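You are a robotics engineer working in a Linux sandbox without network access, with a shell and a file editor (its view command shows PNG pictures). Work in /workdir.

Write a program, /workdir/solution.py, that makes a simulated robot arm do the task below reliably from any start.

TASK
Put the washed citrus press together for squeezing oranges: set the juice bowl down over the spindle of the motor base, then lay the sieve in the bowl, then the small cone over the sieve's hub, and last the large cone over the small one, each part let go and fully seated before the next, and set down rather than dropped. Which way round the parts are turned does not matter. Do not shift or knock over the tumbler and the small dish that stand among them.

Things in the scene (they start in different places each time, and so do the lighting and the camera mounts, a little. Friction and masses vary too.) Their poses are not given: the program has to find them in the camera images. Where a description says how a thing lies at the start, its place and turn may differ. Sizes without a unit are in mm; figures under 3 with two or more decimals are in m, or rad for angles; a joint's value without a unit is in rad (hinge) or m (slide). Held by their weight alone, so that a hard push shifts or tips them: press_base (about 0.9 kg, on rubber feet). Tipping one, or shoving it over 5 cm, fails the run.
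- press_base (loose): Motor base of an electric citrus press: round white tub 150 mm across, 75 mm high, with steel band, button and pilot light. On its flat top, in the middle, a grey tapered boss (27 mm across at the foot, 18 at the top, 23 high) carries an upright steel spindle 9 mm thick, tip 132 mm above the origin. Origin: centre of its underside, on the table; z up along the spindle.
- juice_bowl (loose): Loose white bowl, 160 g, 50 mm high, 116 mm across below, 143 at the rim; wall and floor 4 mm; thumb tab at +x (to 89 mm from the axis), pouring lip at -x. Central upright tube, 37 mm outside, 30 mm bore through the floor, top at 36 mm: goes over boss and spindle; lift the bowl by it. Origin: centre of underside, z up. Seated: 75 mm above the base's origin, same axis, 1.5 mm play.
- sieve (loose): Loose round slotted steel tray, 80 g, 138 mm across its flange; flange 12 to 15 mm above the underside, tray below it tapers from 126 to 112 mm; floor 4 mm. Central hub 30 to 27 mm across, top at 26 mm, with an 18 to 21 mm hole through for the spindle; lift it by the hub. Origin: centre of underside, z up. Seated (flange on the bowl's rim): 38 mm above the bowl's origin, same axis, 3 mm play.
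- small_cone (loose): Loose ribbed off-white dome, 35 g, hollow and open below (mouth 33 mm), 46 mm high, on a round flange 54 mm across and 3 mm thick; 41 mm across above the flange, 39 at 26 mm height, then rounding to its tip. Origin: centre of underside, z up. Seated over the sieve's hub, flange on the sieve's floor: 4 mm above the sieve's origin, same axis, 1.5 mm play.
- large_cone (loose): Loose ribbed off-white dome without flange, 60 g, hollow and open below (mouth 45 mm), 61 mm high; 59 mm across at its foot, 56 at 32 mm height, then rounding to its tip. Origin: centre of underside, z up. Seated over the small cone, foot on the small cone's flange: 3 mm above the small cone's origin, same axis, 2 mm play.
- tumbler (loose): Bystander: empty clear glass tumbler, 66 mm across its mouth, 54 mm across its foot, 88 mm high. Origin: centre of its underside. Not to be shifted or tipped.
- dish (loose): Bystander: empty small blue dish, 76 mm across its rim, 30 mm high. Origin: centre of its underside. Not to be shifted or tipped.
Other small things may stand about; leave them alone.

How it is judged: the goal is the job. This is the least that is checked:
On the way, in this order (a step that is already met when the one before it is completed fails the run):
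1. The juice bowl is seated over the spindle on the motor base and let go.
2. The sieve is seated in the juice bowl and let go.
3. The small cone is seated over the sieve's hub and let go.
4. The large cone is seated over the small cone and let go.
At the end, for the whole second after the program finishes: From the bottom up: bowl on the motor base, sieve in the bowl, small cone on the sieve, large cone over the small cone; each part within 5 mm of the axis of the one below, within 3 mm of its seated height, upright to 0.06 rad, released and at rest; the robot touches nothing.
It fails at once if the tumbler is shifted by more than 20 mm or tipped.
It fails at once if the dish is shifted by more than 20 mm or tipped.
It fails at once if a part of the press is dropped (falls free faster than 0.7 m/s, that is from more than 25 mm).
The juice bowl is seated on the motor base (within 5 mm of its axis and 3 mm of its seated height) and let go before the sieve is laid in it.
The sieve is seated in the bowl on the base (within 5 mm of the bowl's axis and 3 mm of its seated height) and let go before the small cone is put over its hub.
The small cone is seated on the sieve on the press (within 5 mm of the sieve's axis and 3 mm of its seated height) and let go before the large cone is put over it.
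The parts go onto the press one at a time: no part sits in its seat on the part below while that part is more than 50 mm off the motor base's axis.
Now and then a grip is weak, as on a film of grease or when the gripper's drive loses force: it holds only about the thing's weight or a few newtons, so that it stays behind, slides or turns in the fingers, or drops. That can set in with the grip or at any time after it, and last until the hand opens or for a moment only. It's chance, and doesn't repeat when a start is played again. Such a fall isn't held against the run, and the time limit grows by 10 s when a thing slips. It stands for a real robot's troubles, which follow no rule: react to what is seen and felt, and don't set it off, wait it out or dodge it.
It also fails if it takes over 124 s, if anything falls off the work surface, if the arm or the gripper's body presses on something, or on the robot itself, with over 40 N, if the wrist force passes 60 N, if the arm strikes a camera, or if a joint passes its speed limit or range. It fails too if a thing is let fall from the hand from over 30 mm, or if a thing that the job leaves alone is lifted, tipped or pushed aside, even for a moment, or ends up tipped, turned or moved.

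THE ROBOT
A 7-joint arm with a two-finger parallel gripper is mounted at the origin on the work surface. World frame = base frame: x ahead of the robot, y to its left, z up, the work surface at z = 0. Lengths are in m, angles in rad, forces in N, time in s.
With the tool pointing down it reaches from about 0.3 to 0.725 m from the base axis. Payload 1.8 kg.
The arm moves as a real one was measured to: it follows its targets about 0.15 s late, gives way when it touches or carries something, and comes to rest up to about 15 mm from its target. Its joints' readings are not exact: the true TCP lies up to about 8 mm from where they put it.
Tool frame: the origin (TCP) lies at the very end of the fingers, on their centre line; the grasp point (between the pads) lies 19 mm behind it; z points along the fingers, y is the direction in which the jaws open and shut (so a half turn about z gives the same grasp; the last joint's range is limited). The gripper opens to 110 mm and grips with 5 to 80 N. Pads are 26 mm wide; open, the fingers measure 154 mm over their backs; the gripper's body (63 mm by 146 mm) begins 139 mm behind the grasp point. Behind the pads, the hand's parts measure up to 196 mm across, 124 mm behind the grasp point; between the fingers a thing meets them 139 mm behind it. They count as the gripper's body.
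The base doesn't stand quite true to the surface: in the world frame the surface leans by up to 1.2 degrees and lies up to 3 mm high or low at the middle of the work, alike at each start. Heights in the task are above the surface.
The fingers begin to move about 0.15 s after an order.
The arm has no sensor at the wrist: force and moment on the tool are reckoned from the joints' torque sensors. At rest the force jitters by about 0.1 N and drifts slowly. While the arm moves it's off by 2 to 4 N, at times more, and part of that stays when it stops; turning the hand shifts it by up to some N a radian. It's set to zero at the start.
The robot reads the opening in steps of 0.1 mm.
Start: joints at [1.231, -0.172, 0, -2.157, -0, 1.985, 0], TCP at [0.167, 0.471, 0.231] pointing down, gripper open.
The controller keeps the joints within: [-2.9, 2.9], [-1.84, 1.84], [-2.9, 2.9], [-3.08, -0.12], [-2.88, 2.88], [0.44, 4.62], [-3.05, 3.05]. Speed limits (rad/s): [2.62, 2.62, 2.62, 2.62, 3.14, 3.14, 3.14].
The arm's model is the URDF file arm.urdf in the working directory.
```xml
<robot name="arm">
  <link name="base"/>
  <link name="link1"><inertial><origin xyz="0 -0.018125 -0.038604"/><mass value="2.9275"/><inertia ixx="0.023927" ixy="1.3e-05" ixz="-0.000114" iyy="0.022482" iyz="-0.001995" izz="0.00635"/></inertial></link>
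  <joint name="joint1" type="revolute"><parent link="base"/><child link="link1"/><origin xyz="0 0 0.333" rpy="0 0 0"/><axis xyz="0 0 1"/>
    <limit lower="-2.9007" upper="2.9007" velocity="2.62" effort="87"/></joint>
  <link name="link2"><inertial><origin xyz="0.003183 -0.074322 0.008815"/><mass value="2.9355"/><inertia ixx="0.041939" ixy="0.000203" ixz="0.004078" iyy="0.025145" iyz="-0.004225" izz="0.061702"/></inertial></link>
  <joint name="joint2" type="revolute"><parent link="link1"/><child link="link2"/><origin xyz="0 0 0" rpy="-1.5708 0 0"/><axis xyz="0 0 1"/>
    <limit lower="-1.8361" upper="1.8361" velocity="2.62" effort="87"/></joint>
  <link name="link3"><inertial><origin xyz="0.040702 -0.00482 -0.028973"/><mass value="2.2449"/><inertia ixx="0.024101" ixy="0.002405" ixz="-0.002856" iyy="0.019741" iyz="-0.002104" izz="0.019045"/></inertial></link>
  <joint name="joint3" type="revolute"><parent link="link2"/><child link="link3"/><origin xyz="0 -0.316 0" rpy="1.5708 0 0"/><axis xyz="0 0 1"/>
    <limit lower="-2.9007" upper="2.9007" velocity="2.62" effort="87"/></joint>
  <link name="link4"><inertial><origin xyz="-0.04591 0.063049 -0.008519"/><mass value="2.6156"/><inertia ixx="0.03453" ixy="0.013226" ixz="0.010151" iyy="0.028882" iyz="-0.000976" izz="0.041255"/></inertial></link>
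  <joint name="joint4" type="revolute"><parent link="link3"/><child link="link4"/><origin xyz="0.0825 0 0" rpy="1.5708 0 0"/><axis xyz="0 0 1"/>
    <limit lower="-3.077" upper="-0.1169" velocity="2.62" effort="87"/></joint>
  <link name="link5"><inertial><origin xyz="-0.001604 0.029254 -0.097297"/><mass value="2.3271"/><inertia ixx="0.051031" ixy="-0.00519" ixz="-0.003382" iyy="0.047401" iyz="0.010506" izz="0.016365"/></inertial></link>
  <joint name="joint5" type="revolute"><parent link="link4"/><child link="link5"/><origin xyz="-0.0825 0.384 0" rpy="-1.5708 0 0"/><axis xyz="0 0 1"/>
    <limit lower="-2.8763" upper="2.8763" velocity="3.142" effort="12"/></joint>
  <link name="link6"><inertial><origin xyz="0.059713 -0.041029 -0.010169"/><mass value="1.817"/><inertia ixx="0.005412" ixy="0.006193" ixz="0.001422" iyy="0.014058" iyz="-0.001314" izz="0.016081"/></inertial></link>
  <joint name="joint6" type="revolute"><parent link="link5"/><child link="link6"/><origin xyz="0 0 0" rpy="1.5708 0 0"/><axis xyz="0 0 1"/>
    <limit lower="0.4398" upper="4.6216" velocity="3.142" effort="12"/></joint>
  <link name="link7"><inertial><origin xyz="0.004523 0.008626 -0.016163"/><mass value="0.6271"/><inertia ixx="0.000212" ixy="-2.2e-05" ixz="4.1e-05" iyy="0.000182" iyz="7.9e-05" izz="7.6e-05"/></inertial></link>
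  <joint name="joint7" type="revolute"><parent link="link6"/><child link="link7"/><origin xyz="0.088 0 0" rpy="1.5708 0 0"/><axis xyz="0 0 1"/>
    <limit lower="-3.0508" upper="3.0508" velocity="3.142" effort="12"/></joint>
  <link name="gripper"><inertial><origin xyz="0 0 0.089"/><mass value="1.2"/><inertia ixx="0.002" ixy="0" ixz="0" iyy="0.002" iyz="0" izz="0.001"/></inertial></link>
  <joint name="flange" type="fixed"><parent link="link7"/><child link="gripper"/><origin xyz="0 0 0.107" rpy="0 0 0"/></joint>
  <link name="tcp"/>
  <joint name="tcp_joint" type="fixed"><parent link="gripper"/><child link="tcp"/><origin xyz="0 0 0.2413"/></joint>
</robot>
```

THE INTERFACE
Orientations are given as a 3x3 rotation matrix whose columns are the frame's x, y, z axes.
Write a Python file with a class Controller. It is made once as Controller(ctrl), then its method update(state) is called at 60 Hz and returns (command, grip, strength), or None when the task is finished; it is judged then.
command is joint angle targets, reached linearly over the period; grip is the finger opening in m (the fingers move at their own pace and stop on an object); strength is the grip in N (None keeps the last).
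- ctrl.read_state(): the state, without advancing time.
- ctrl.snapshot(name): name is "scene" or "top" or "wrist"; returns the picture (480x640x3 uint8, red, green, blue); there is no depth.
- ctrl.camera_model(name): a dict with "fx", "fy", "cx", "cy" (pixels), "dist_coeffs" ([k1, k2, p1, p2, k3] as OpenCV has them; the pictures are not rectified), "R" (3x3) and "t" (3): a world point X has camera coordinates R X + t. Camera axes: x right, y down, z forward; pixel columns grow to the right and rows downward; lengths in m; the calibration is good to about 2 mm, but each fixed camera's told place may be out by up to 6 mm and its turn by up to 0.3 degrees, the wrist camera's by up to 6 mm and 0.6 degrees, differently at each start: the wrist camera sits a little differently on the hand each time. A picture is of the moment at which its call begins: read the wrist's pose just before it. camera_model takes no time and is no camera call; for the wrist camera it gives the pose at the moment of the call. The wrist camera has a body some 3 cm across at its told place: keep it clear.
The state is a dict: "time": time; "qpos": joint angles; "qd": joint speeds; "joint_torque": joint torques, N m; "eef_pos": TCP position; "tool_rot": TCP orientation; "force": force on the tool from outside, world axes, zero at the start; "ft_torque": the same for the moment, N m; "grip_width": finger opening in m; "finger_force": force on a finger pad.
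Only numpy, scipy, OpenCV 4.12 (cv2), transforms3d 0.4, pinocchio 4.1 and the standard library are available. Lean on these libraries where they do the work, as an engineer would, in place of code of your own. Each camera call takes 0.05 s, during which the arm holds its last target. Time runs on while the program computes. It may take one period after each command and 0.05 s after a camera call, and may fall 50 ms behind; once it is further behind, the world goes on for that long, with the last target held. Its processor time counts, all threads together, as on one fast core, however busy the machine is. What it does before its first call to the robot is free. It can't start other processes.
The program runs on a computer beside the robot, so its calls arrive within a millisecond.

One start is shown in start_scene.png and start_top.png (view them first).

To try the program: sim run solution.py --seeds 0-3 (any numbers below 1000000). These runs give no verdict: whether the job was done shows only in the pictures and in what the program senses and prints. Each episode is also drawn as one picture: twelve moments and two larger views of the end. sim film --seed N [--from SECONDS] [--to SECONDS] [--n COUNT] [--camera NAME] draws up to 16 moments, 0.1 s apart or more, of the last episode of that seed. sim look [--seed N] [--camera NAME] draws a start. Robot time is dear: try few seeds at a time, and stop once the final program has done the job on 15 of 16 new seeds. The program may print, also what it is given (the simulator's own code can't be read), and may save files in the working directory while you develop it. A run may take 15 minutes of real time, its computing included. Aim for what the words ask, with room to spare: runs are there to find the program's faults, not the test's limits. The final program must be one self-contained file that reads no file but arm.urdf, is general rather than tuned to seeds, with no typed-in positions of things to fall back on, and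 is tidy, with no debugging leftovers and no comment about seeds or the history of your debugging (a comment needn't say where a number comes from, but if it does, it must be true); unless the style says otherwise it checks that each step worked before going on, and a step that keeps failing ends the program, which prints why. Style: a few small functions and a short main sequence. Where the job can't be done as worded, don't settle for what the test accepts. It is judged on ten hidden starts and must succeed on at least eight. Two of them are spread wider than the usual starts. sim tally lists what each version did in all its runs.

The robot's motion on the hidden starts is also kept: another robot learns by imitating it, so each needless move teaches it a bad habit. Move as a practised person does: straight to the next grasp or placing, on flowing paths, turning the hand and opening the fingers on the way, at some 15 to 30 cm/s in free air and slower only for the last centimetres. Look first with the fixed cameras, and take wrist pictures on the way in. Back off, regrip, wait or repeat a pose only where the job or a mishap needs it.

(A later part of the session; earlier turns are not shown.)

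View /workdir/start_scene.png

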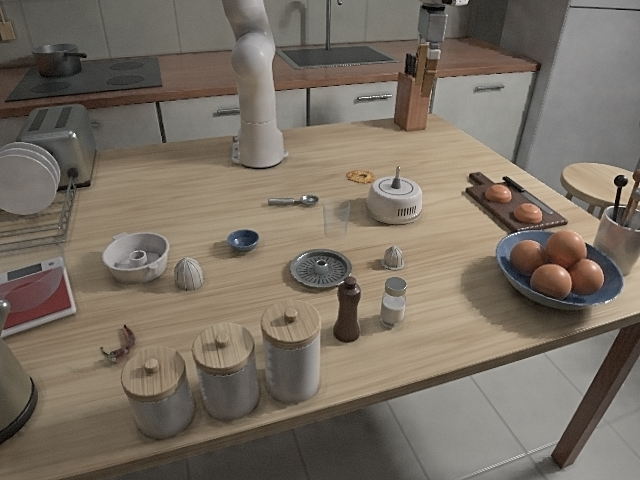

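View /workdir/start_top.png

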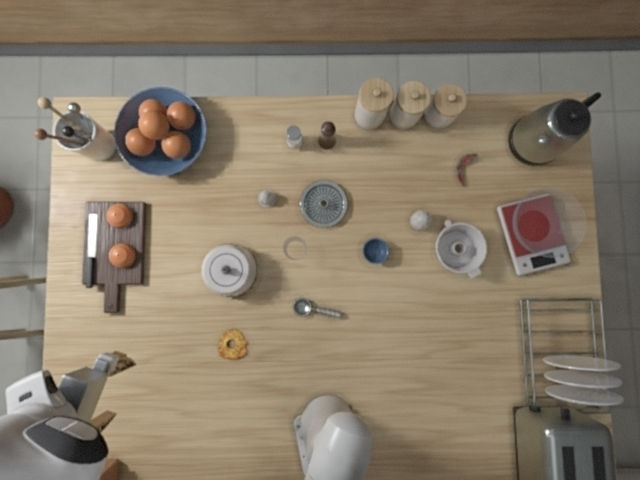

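```bash
cd /workdir; python rep.py runs/r24507595.pkl | head -30;  cp b.png c.png; python rep.py runs/r24523608.pkl; python rep.py runs/r24512381.pkl
```

View /workdir/b.png

View /workdir/a.png

View /workdir/c.png

```text
[((0.0), 'pick'), ((5.18), 'carry'), ((5.51), 'recover'), ((6.64), 'pick'), ((8.48), 'carry'), ((11.71), 'recover'), ((17.21), 'pick'), ((19.05), 'carry'), ((22.28), 'recover'), ((27.77), 'pick'), ((29.62), 'carry'), ((32.86), 'recover')]
 1  3.58 bowl       ok  [ 406.6 -310.6    8.2] d [  4.1 -17.3   8.2] tool [-21.2  14.6 137.4] yaw 1.23 seen 0.87 sup 0.59 cpu 39
 2  3.92 bowl       ok  [ 406.7 -309.9    7.3] d [ 0.1  0.7 -0.9] tool [-2.6  2.  91.1] yaw 1.23 seen 0.88 sup 0.58 cpu 3
 3  5.51 bowl       ok  [ 408.1 -308.     8.1] d [  1.2   2.1 -14.1] tool [ 2.6  0.1 25.2] yaw 1.23 seen 0.69 sup 0.40 cpu 8
 4  6.64 bowl       ok  [ 406.4 -308.9    7. ] d [ 0.3  0.6 -0.3] tool [ 0.6  0.2 69.6] yaw 1.23 seen 0.88 sup 0.56 cpu 195
 5  6.88 bowl       ok  [ 406.4 -308.9    6.9] d [-0.   0.  -0.1] tool [ 0.6  0.2 69.6] yaw 1.23 seen 0.88 sup 0.56 cpu 31
 6  7.22 bowl       ok  [ 406.4 -308.9    6.9] d [0. 0. 0.] tool [ 0.7  0.3 69.6] yaw 1.23 seen 0.88 sup 0.56 cpu 3
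 7  8.82 bowl       ok  [ 406.8 -307.4   22.6] d [ 0.6  1.2 -0.4] tool [ 1.6 -0.3 11.4] yaw 1.23 seen 0.64 sup 0.50 cpu 4
 8 11.24 bowl       ok  [525.2 168.2 164.1] d [ 0.1 -0.2 -0.6] tool [ 1.5 -0.1 11.9] yaw 1.23 seen 0.64 sup 0.45 cpu 7
 8 11.24 base       NO  [559.  265.7  -6.2] d [  6.3 -21.3  -6.2] tool [104.2  -1.3 182.5] yaw 1.23 seen 0.75 sup 0.25 cpu 28
 9 11.39 bowl       ok  [534.3 206.6 164. ] d [ 0. -0. -0.] tool [ 1.5 -0.1 12. ] yaw 1.23 seen 0.64 sup 0.43 cpu 7
 9 11.39 base       NO  [561.1 266.1  -6. ] d [  8.4 -20.9  -6. ] tool [ 66.1   4.9 182.2] yaw 1.23 seen 0.54 sup 0.33 cpu 24
10 11.71 bowl       ok  [550.5 275.7 153.1] d [-0.   0.1  0.4] tool [ 1.6 -0.2 11.6] yaw 1.23 seen 0.64 sup 0.40 cpu 6
10 11.71 base       NO  [582.5 299.6  -6.7] d [29.7 12.6 -6.7] tool [ 34.8  21.9 171.4] yaw 1.23 seen 0.31 sup 0.10 cpu 23
11 17.21 bowl       ok  [ 407.2 -308.4    7. ] d [ 1.6 -0.7  0.1] tool [-0.2  1.8 71.5] yaw 1.23 seen 0.88 sup 0.56 cpu 203
12 17.45 bowl       ok  [ 407.2 -308.4    6.9] d [ 0.1  0.  -0.1] tool [ 0.1  1.6 67.4] yaw 1.23 seen 0.87 sup 0.55 cpu 31
13 17.80 bowl       ok  [ 407.2 -308.4    7. ] d [-0.  -0.   0.1] tool [ 0.7 -0.4 70.1] yaw 1.23 seen 0.88 sup 0.56 cpu 4
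14 19.40 bowl       ok  [ 407.3 -307.    22.3] d [ 0.4  1.2 -0.4] tool [ 2.  -0.3 11.7] yaw 1.23 seen 0.63 sup 0.51 cpu 8
15 21.82 bowl       ok  [525.5 169.1 163.6] d [ 0.1 -0.2 -0.7] tool [ 1.8 -0.1 12.4] yaw 1.23 seen 0.64 sup 0.45 cpu 3
15 21.82 base       NO  [559.3 265.9  -7.2] d [  6.6 -21.1  -7.2] tool [103.9  -1.  183.5] yaw 1.23 seen 0.74 sup 0.25 cpu 27
16 21.97 bowl       ok  [534.4 207.6 163.7] d [-0.   0.   0.1] tool [ 1.9 -0.2 12.3] yaw 1.23 seen 0.64 sup 0.44 cpu 3
16 21.97 base       NO  [561.1 266.   -5.5] d [  8.4 -21.   -5.5] tool [ 65.4   5.2 181.6] yaw 1.23 seen 0.54 sup 0.33 cpu 27
17 22.28 bowl       ok  [550.7 276.  152.5] d [0.  0.  0.2] tool [ 1.9 -0.2 12.1] yaw 1.23 seen 0.64 sup 0.43 cpu 3
17 22.28 base       NO  [582.2 300.1  -5.6] d [29.5 13.1 -5.6] tool [ 35.1  21.5 170.2] yaw 1.23 seen 0.31 sup 0.10 cpu 28
18 27.77 bowl       ok  [ 408.  -307.8    7. ] d [ 1.7 -0.4 -0. ] tool [ 0.2  1.8 71.6] yaw 1.23 seen 0.88 sup 0.56 cpu 211
19 28.02 bowl       ok  [ 408.1 -307.7    7. ] d [0.1 0.  0. ] tool [ 0.5  1.6 67.4] yaw 1.23 seen 0.87 sup 0.56 cpu 31
20 28.38 bowl       ok  [ 408.1 -307.7    7.1] d [-0. -0.  0.] tool [ 1.1 -0.4 70.3] yaw 1.23 seen 0.88 sup 0.55 cpu 7
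21 29.98 bowl       ok  [ 408.3 -306.2   22.3] d [ 0.4  1.2 -0.6] tool [ 1.9 -0.2 11.8] yaw 1.23 seen 0.63 sup 0.51 cpu 7
22 32.38 bowl       ok  [524.7 165.8 163.7] d [ 0.  -0.1 -0.5] tool [ 1.8 -0.2 12.3] yaw 1.23 seen 0.64 sup 0.45 cpu 7
22 32.38 base       NO  [559.2 266.   -7. ] d [  6.5 -21.1  -7. ] tool [107.3  -1.6 183.2] yaw 1.23 seen 0.75 sup 0.25 cpu 27
[((0.0), 'pick'), ((3.16), 'carry'), ((6.11), 'set_down'), ((7.34), 'let_go'), ((7.91), 'pick'), ((11.46), 'carry'), ((14.06), 'set_down'), ((14.84), 'let_go'), ((15.42), 'pick'), ((19.12), 'carry'), ((21.96), 'set_down'), ((22.52), 'let_go'), ((23.11), 'pick'), ((25.84), 'carry'), ((26.18), 'recover'), ((27.38), 'pick'), ((29.21), 'carry'), ((30.92), 'set_down'), ((31.69), 'let_go'), ((32.28), 'recover')]
 1  1.56 bowl       ok  [383.8 301.1  -5.2] d [-1.2 -1.9 -5.2] tool [  5.8   7.1 151.5] yaw -0.12 seen 0.91 sup 0.53 cpu 39
 2  1.91 bowl       ok  [382.1 302.4  -5.8] d [-1.7  1.3 -0.7] tool [-0.9 -0.1 91.5] yaw -0.16 seen 0.88 sup 0.53 cpu 7
 3  3.51 bowl       ok  [379.2 302.4  10.3] d [-1.7  0.7  0.8] tool [-2.6 -0.1 10.4] yaw -0.16 seen 0.64 sup 0.46 cpu 4
 4  5.56 bowl       ok  [624.7  -5.3 164.6] d [-0.2  0.2 -1. ] tool [-2.8 -0.3 11.3] yaw -0.17 seen 0.65 sup 0.51 cpu 6
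 4  5.56 base       ok  [ 692.  -116.8   -2.2] d [-11.9 -12.9  -2.2] tool [ 81.8  98.6 178.2] yaw -0.17 seen 0.86 sup 0.38 cpu 32
 5  5.74 bowl       ok  [653.8 -43.5 163.9] d [ 0.1  0.  -0. ] tool [-2.7 -0.3 11.3] yaw -0.17 seen 0.65 sup 0.49 cpu 7
 5  5.74 base       ok  [ 691.4 -112.7    4.3] d [-0.6  4.2  6.5] tool [ 45.7  61.6 171. ] yaw -0.17 seen 0.53 sup 0.59 cpu 4
 6  6.01 bowl       ok  [ 681.3 -107.4  154.9] d [ 0.2 -0.1  0.4] tool [-2.5 -0.3 10.9] yaw -0.17 seen 0.64 sup 0.49 cpu 4
 6  6.01 base       NO  [ 691.2 -113.4    3.1] d [-0.2 -0.8 -1.1] tool [  8.5   4.  162.7] yaw -0.17 seen 0.12 sup 0.64 cpu 4
 7  7.91 bowl       ok  [ 690.  -109.8   81.2] d [-1.3  2.8  2. ] tool [-6.1 -2.6 27.7] yaw -0.17 seen 0.85 sup 0.43 cpu 3
 8 10.07 sieve      ok  [ 337.4 -343.5    3.9] d [-8.8 -2.8  3.9] tool [ -9.5   5.5 117.7] yaw -0.16 seen 0.85 sup 0.82 cpu 35
 9 10.43 sieve      ok  [ 338.  -342.3    4.7] d [0.6 1.2 0.8] tool [-0.4 -1.2 66.3] yaw -0.17 seen 0.83 sup 0.79 cpu 4
10 11.79 sieve      ok  [ 338.5 -342.1   21.3] d [0.6 0.1 1.9] tool [-0.1  0.1  6.9] yaw -0.16 seen 0.69 sup 0.77 cpu 7
11 13.57 sieve      ok  [ 605.6 -166.2  166.3] d [-0.   0.1 -0.9] tool [-0.2  0.   7.7] yaw -0.17 seen 0.68 sup 0.72 cpu 4
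11 13.57 bowl       ok  [ 690.6 -109.6   80.3] d [ 0.6  0.3 -0.9] tool [ 74.3 -69.9  93.8] yaw -0.17 seen 0.87 sup 0.53 cpu 7
12 13.96 sieve      ok  [ 680.8 -116.8  154.9] d [-0.  -0.1 -0.1] tool [-0.2  0.1  7.8] yaw -0.17 seen 0.69 sup 0.63 cpu 7
12 13.96 bowl       NO  [ 694.3 -113.4   89.9] d [ 3.7 -3.9  9.6] tool [12.6 -5.4 72.8] yaw -0.17 seen 0.19 sup 0.38 cpu 3
13 15.43 sieve      ok  [ 690.1 -109.6  119.9] d [-0.5 -0.   1.6] tool [-1.5 -0.1 22.6] yaw -0.17 seen 0.81 sup 0.61 cpu 3
14 17.54 small cone ok  [606.3 331.8  -5.8] d [ -2.4 -10.4  -5.8] tool [ -2.5   5.1 146.7] yaw -0.17 seen 1.00 sup 0.81 cpu 11
15 17.89 small cone ok  [605.  333.1  -4.8] d [-1.3  1.3  1.1] tool [-2.8 -2.3 85.1] yaw -0.17 seen 1.00 sup 0.77 cpu 4
16 19.48 small cone ok  [605.4 333.2  17.9] d [ 0.2 -0.   7.2] tool [-0.4  0.   1.6] yaw -0.16 seen 0.56 sup 0.70 cpu 0
17 21.34 small cone ok  [669.5  -6.1 174.1] d [-1.4  0.8 -2.8] tool [-1.9 -0.6  4.5] yaw -0.17 seen 0.56 sup 0.67 cpu 4
17 21.34 sieve      ok  [ 692.1 -111.6  121.1] d [ 2.  -2.   1.1] tool [37.5 99.8 57.6] yaw -0.17 seen 0.96 sup 0.56 cpu 3
18 21.74 small cone ok  [ 691.7 -100.8  165.9] d [ 1.1 -0.5  2.4] tool [-0.8 -0.3  2. ] yaw -0.16 seen 0.57 sup 0.68 cpu 3
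18 21.74 sieve      ok  [ 690.3 -111.3  117.7] d [-1.8  0.3 -3.3] tool [-0.4 10.3 50.2] yaw -0.16 seen 0.47 sup 0.62 cpu 3
19 23.11 small cone ok  [ 690.9 -111.1  127.4] d [0.6 0.2 5.7] tool [-1.1  0.4 18.1] yaw -0.16 seen 1.00 sup 0.55 cpu 3
20 24.14 large cone ok  [ 494.3 -112.4    3.3] d [-9.6 -7.8  3.3] tool [-22.5  11.3 151.6] yaw -0.17 seen 1.00 sup 0.62 cpu 7
21 24.48 large cone ok  [ 494.9 -110.8    4. ] d [0.7 1.6 0.8] tool [ -1.1  -0.9 103.1] yaw -0.17 seen 1.00 sup 0.64 cpu 4
22 26.18 large cone ok  [ 493.8 -110.1   11.4] d [-1.   0.7 -7.8] tool [-2.  -0.1 18. ] yaw -0.16 seen 0.69 sup 0.59 cpu 4
23 27.38 large cone ok  [ 492.1 -111.3    6.6] d [-2.5 -0.8  2.6] tool [-2.4  1.2 77.1] yaw -0.16 seen 1.00 sup 0.54 cpu 48
24 27.48 large cone ok  [ 491.8 -111.     5.1] d [-0.2  0.3 -1.5] tool [-3.4  0.9 79.1] yaw -0.16 seen 1.00 sup 0.56 cpu 12
25 27.82 large cone ok  [ 491.9 -111.1    5.5] d [ 0.  -0.1  0.4] tool [-2.2  0.3 78.7] yaw -0.17 seen 1.00 sup 0.58 cpu 0
26 29.56 large cone ok  [ 492.8 -111.6   27.6] d [ 0.7 -0.4  4.8] tool [0.5 0.2 5. ] yaw -0.17 seen 0.65 sup 0.60 cpu 3
27 30.46 large cone ok  [ 588.3 -111.5  194.6] d [-0.3  0.2 -0.9] tool [0.1 0.  5.9] yaw -0.17 seen 0.67 sup 0.54 cpu 4
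27 30.46 sieve      ok  [ 691.7 -110.3  117.3] d [ 1.4  1.  -0.4] tool [101.7 -18.4  83.4] yaw -0.17 seen 0.92 sup 0.37 cpu 3
28 30.84 large cone ok  [ 679.4 -110.2  184.6] d [-0.   0.1 -0.2] tool [ 0.  -0.1  6.1] yaw -0.17 seen 0.67 sup 0.39 cpu 0
28 30.84 sieve      ok  [ 690.6 -111.3  117.4] d [-1.1 -1.   0.1] tool [11.3 -0.9 73.2] yaw -0.17 seen 0.42 sup 0.58 cpu 4
29 32.27 large cone ok  [ 691.5 -112.   134.5] d [ 0.9 -0.7 10. ] tool [ 0.2  0.4 19.5] yaw -0.17 seen 1.00 sup 0.52 cpu 4
30 33.02 large cone ok  [ 691.  -112.9  131.2] d [-0.4 -1.3  6.7] tool [-0.3  1.3 75.3] yaw -0.17 seen 1.00 sup 0.58 cpu 47
[((0.0), 'pick'), ((3.47), 'carry'), ((6.95), 'set_down'), ((8.12), 'let_go'), ((8.7), 'pick'), ((11.73), 'carry'), ((13.78), 'set_down'), ((14.65), 'let_go'), ((15.23), 'pick'), ((17.9), 'carry'), ((19.58), 'set_down'), ((20.08), 'recover'), ((24.03), 'pick'), ((25.72), 'carry'), ((27.38), 'set_down'), ((27.9), 'let_go'), ((28.48), 'pick'), ((32.22), 'carry'), ((34.88), 'set_down'), ((35.97), 'let_go'), ((36.53), 'recover')]
 1  1.87 bowl       ok  [418.5 433.5  -6.8] d [ 0.8 -1.7 -6.8] tool [  6.6  -1.8 151.9] yaw -0.65 seen 0.92 sup 0.53 cpu 39
 2  2.22 bowl       ok  [417.3 434.2  -6.6] d [-1.2  0.7  0.2] tool [-0.3 -0.2 89.7] yaw -0.68 seen 0.88 sup 0.49 cpu 4
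 3  3.82 bowl       ok  [415.5 435.3   8.3] d [-1.3  1.3 -0.2] tool [-2.3  0.4 11.7] yaw -0.69 seen 0.62 sup 0.48 cpu 8
 4  6.37 bowl       ok  [447.9 -87.2 163.3] d [-0.1  0.5 -0.9] tool [-2.7  0.1 12.6] yaw -0.69 seen 0.62 sup 0.46 cpu 7
 4  6.37 base       ok  [ 450.9 -220.3    2. ] d [-5.7 -6.   2. ] tool [ 84.4 100.8 173.8] yaw -0.69 seen 0.89 sup 0.68 cpu 31
 5  6.55 bowl       ok  [ 450.5 -135.8  163.9] d [ 0.1 -0.2  0.4] tool [-2.5  0.2 12.2] yaw -0.69 seen 0.62 sup 0.46 cpu 3
 5  6.55 base       ok  [ 449.7 -219.1    2.6] d [-1.2  1.1  0.7] tool [ 49.9  65.  173.4] yaw -0.69 seen 0.55 sup 0.67 cpu 3
 6  6.82 bowl       ok  [ 450.1 -207.9  157. ] d [-0.2  0.1  0. ] tool [-2.6  0.2 12.2] yaw -0.69 seen 0.62 sup 0.43 cpu 7
 6  6.82 base       NO  [ 449.2 -219.3    9.1] d [-0.5 -0.1  6.5] tool [  3.2   9.8 160.1] yaw -0.69 seen 0.10 sup 0.83 cpu 3
 7  8.70 bowl       ok  [ 448.7 -217.    78.9] d [-1.   2.1  1.3] tool [-6.2  0.3 29.3] yaw -0.69 seen 0.85 sup 0.52 cpu 7
 8 10.35 sieve      ok  [632.6 -11.3   2.4] d [-3.1 -7.9  2.4] tool [  2.6   7.  118. ] yaw -0.69 seen 0.88 sup 0.76 cpu 35
 9 10.70 sieve      ok  [632.2  -9.7   3. ] d [-0.4  1.6  0.6] tool [-1.3 -1.9 67.1] yaw -0.69 seen 0.84 sup 0.67 cpu 4
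10 12.08 sieve      ok  [631.9  -9.3  21.1] d [-0.9  0.4  1.5] tool [-1.1  0.3  7.5] yaw -0.69 seen 0.66 sup 0.70 cpu 4
11 13.28 sieve      ok  [ 516.  -138.3  166.2] d [-0.1  0.2 -0.5] tool [-1.3  0.2  8.1] yaw -0.69 seen 0.66 sup 0.73 cpu 7
11 13.28 bowl       ok  [ 450.3 -220.4   81.1] d [ 1.6 -3.4  2.2] tool [  0.1 105.3  93.2] yaw -0.69 seen 0.64 sup 0.45 cpu 3
12 13.68 sieve      ok  [ 457.2 -212.2  157.1] d [-0.   0.   0.1] tool [-1.4  0.1  8. ] yaw -0.69 seen 0.66 sup 0.64 cpu 3
12 13.68 bowl       NO  [ 457.  -220.8   79.8] d [ 6.8 -0.4 -1.3] tool [ 3.8  7.  85.3] yaw -0.69 seen 0.13 sup 0.27 cpu 7
13 15.23 sieve      ok  [ 451.2 -220.   118.4] d [ 1.   0.4 -0.7] tool [-1.5  0.4 23.4] yaw -0.69 seen 0.81 sup 0.57 cpu 4
14 16.32 small cone ok  [ 632.6 -207.1    7.5] d [-6.8 -8.8  7.5] tool [  4.4   7.6 131.9] yaw -0.69 seen 1.00 sup 0.89 cpu 11
15 16.67 small cone ok  [ 632.5 -205.7    8. ] d [-0.   1.3  0.5] tool [-1.  -1.5 85.3] yaw -0.69 seen 1.00 sup 0.86 cpu 3
16 18.25 small cone ok  [ 634.  -206.2   30. ] d [ 1.  -0.3  5.9] tool [0.8 0.  2.7] yaw -0.69 seen 0.58 sup 0.80 cpu 3
17 19.08 small cone ok  [ 553.8 -213.2  170.6] d [-1.3  0.6 -2.8] tool [-0.5  0.4  5.5] yaw -0.69 seen 0.57 sup 0.61 cpu 0
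17 19.08 sieve      NO  [ 449.3 -222.8  115. ] d [-1.9 -2.8 -3.4] tool [-74.6  74.6  61.3] yaw -0.69 seen 0.37 sup 0.46 cpu 3
18 19.47 small cone ok  [ 463.4 -219.1  164.7] d [ 0.9 -0.6  2.8] tool [0.6 0.2 2.7] yaw -0.69 seen 0.57 sup 0.64 cpu 3
18 19.47 sieve      ok  [ 450.5 -221.2  115. ] d [-0.7 -1.3 -3.3] tool [-8.2 10.1 52.3] yaw -0.69 seen 0.46 sup 0.61 cpu 3
19 24.03 small cone ok  [ 632.3 -207.1    8.5] d [ 1.  -1.5  0.5] tool [ 1.9  0.5 65.9] yaw -0.69 seen 1.00 sup 0.83 cpu 55
20 24.13 small cone ok  [ 632.2 -207.1    8.4] d [-0.1  0.1 -0.1] tool [ 2.4  0.2 64.4] yaw -0.69 seen 1.00 sup 0.83 cpu 11
21 24.48 small cone ok  [ 632.3 -207.1    8.6] d [ 0.1 -0.1  0.3] tool [ 1.6  0.6 64.8] yaw -0.69 seen 1.00 sup 0.85 cpu 3
22 26.07 small cone ok  [ 633.6 -207.2   29.2] d [1.  0.  4.9] tool [ 0.3 -0.   3.8] yaw -0.69 seen 0.58 sup 0.82 cpu 4
23 26.90 small cone ok  [ 553.4 -214.6  166.5] d [-1.2  0.4 -2.5] tool [-0.8  0.4  6.3] yaw -0.69 seen 0.57 sup 0.59 cpu 4
23 26.90 sieve      NO  [ 448.4 -222.7  115.7] d [-2.1 -1.5  0.7] tool [-76.5  73.6  57.2] yaw -0.69 seen 0.37 sup 0.51 cpu 3
24 27.28 small cone ok  [ 462.4 -220.2  160.5] d [ 0.7 -0.2  1.9] tool [-0.1  0.2  4.4] yaw -0.69 seen 0.57 sup 0.59 cpu 3
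24 27.28 sieve      ok  [ 450.  -221.1  115. ] d [-0.5  0.1 -0.1] tool [-9.3  8.8 49.9] yaw -0.69 seen 0.46 sup 0.66 cpu 4
25 28.48 small cone ok  [ 451.3 -221.3  125.4] d [ 1.3 -0.2  6.5] tool [ 0.5 -0.1 20.9] yaw -0.69 seen 1.00 sup 0.53 cpu 3
26 30.50 large cone ok  [421.8 219.   -0.1] d [ 0.4 -7.6 -0.1] tool [ -6.8  -6.9 155.7] yaw -0.69 seen 1.00 sup 0.55 cpu 7
27 30.85 large cone ok  [420.8 220.2   1.1] d [-1.   1.2  1.2] tool [-3.4 -1.5 99.2] yaw -0.69 seen 1.00 sup 0.54 cpu 0
28 32.57 large cone ok  [420.4 221.2  21.9] d [-0.4  1.1  3.7] tool [-1.1 -0.2  6.6] yaw -0.69 seen 0.68 sup 0.59 cpu 4
29 34.40 large cone ok  [ 442.9 -115.5  191.5] d [-0.4  0.5 -1. ] tool [-1.8 -0.3  7.6] yaw -0.69 seen 0.69 sup 0.58 cpu 3
29 34.40 sieve      ok  [ 453.1 -222.2  119.2] d [ 3.1 -1.1  4.3] tool [73.9 75.5 79.9] yaw -0.69 seen 1.00 sup 0.55 cpu 3
30 34.80 large cone ok  [ 453.4 -211.8  186.1] d [-0.  -0.2 -0.1] tool [-1.7 -0.2  7.7] yaw -0.69 seen 0.68 sup 0.41 cpu 3
30 34.80 sieve      NO  [ 450.5 -221.3  118. ] d [-2.6  1.  -1.2] tool [ 2.1  9.  75.7] yaw -0.69 seen 0.39 sup 0.74 cpu 3
31 36.53 large cone ok  [ 453.9 -222.6  133.7] d [ 0.8 -0.4  7.5] tool [-1.6  0.1 20.1] yaw -0.69 seen 1.00 sup 0.57 cpu 0
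32 37.28 large cone ok  [ 453.  -223.6  131.6] d [-2.1 -0.1  5.3] tool [-1.7  1.5 76.6] yaw -0.69 seen 1.00 sup 0.59 cpu 51
```

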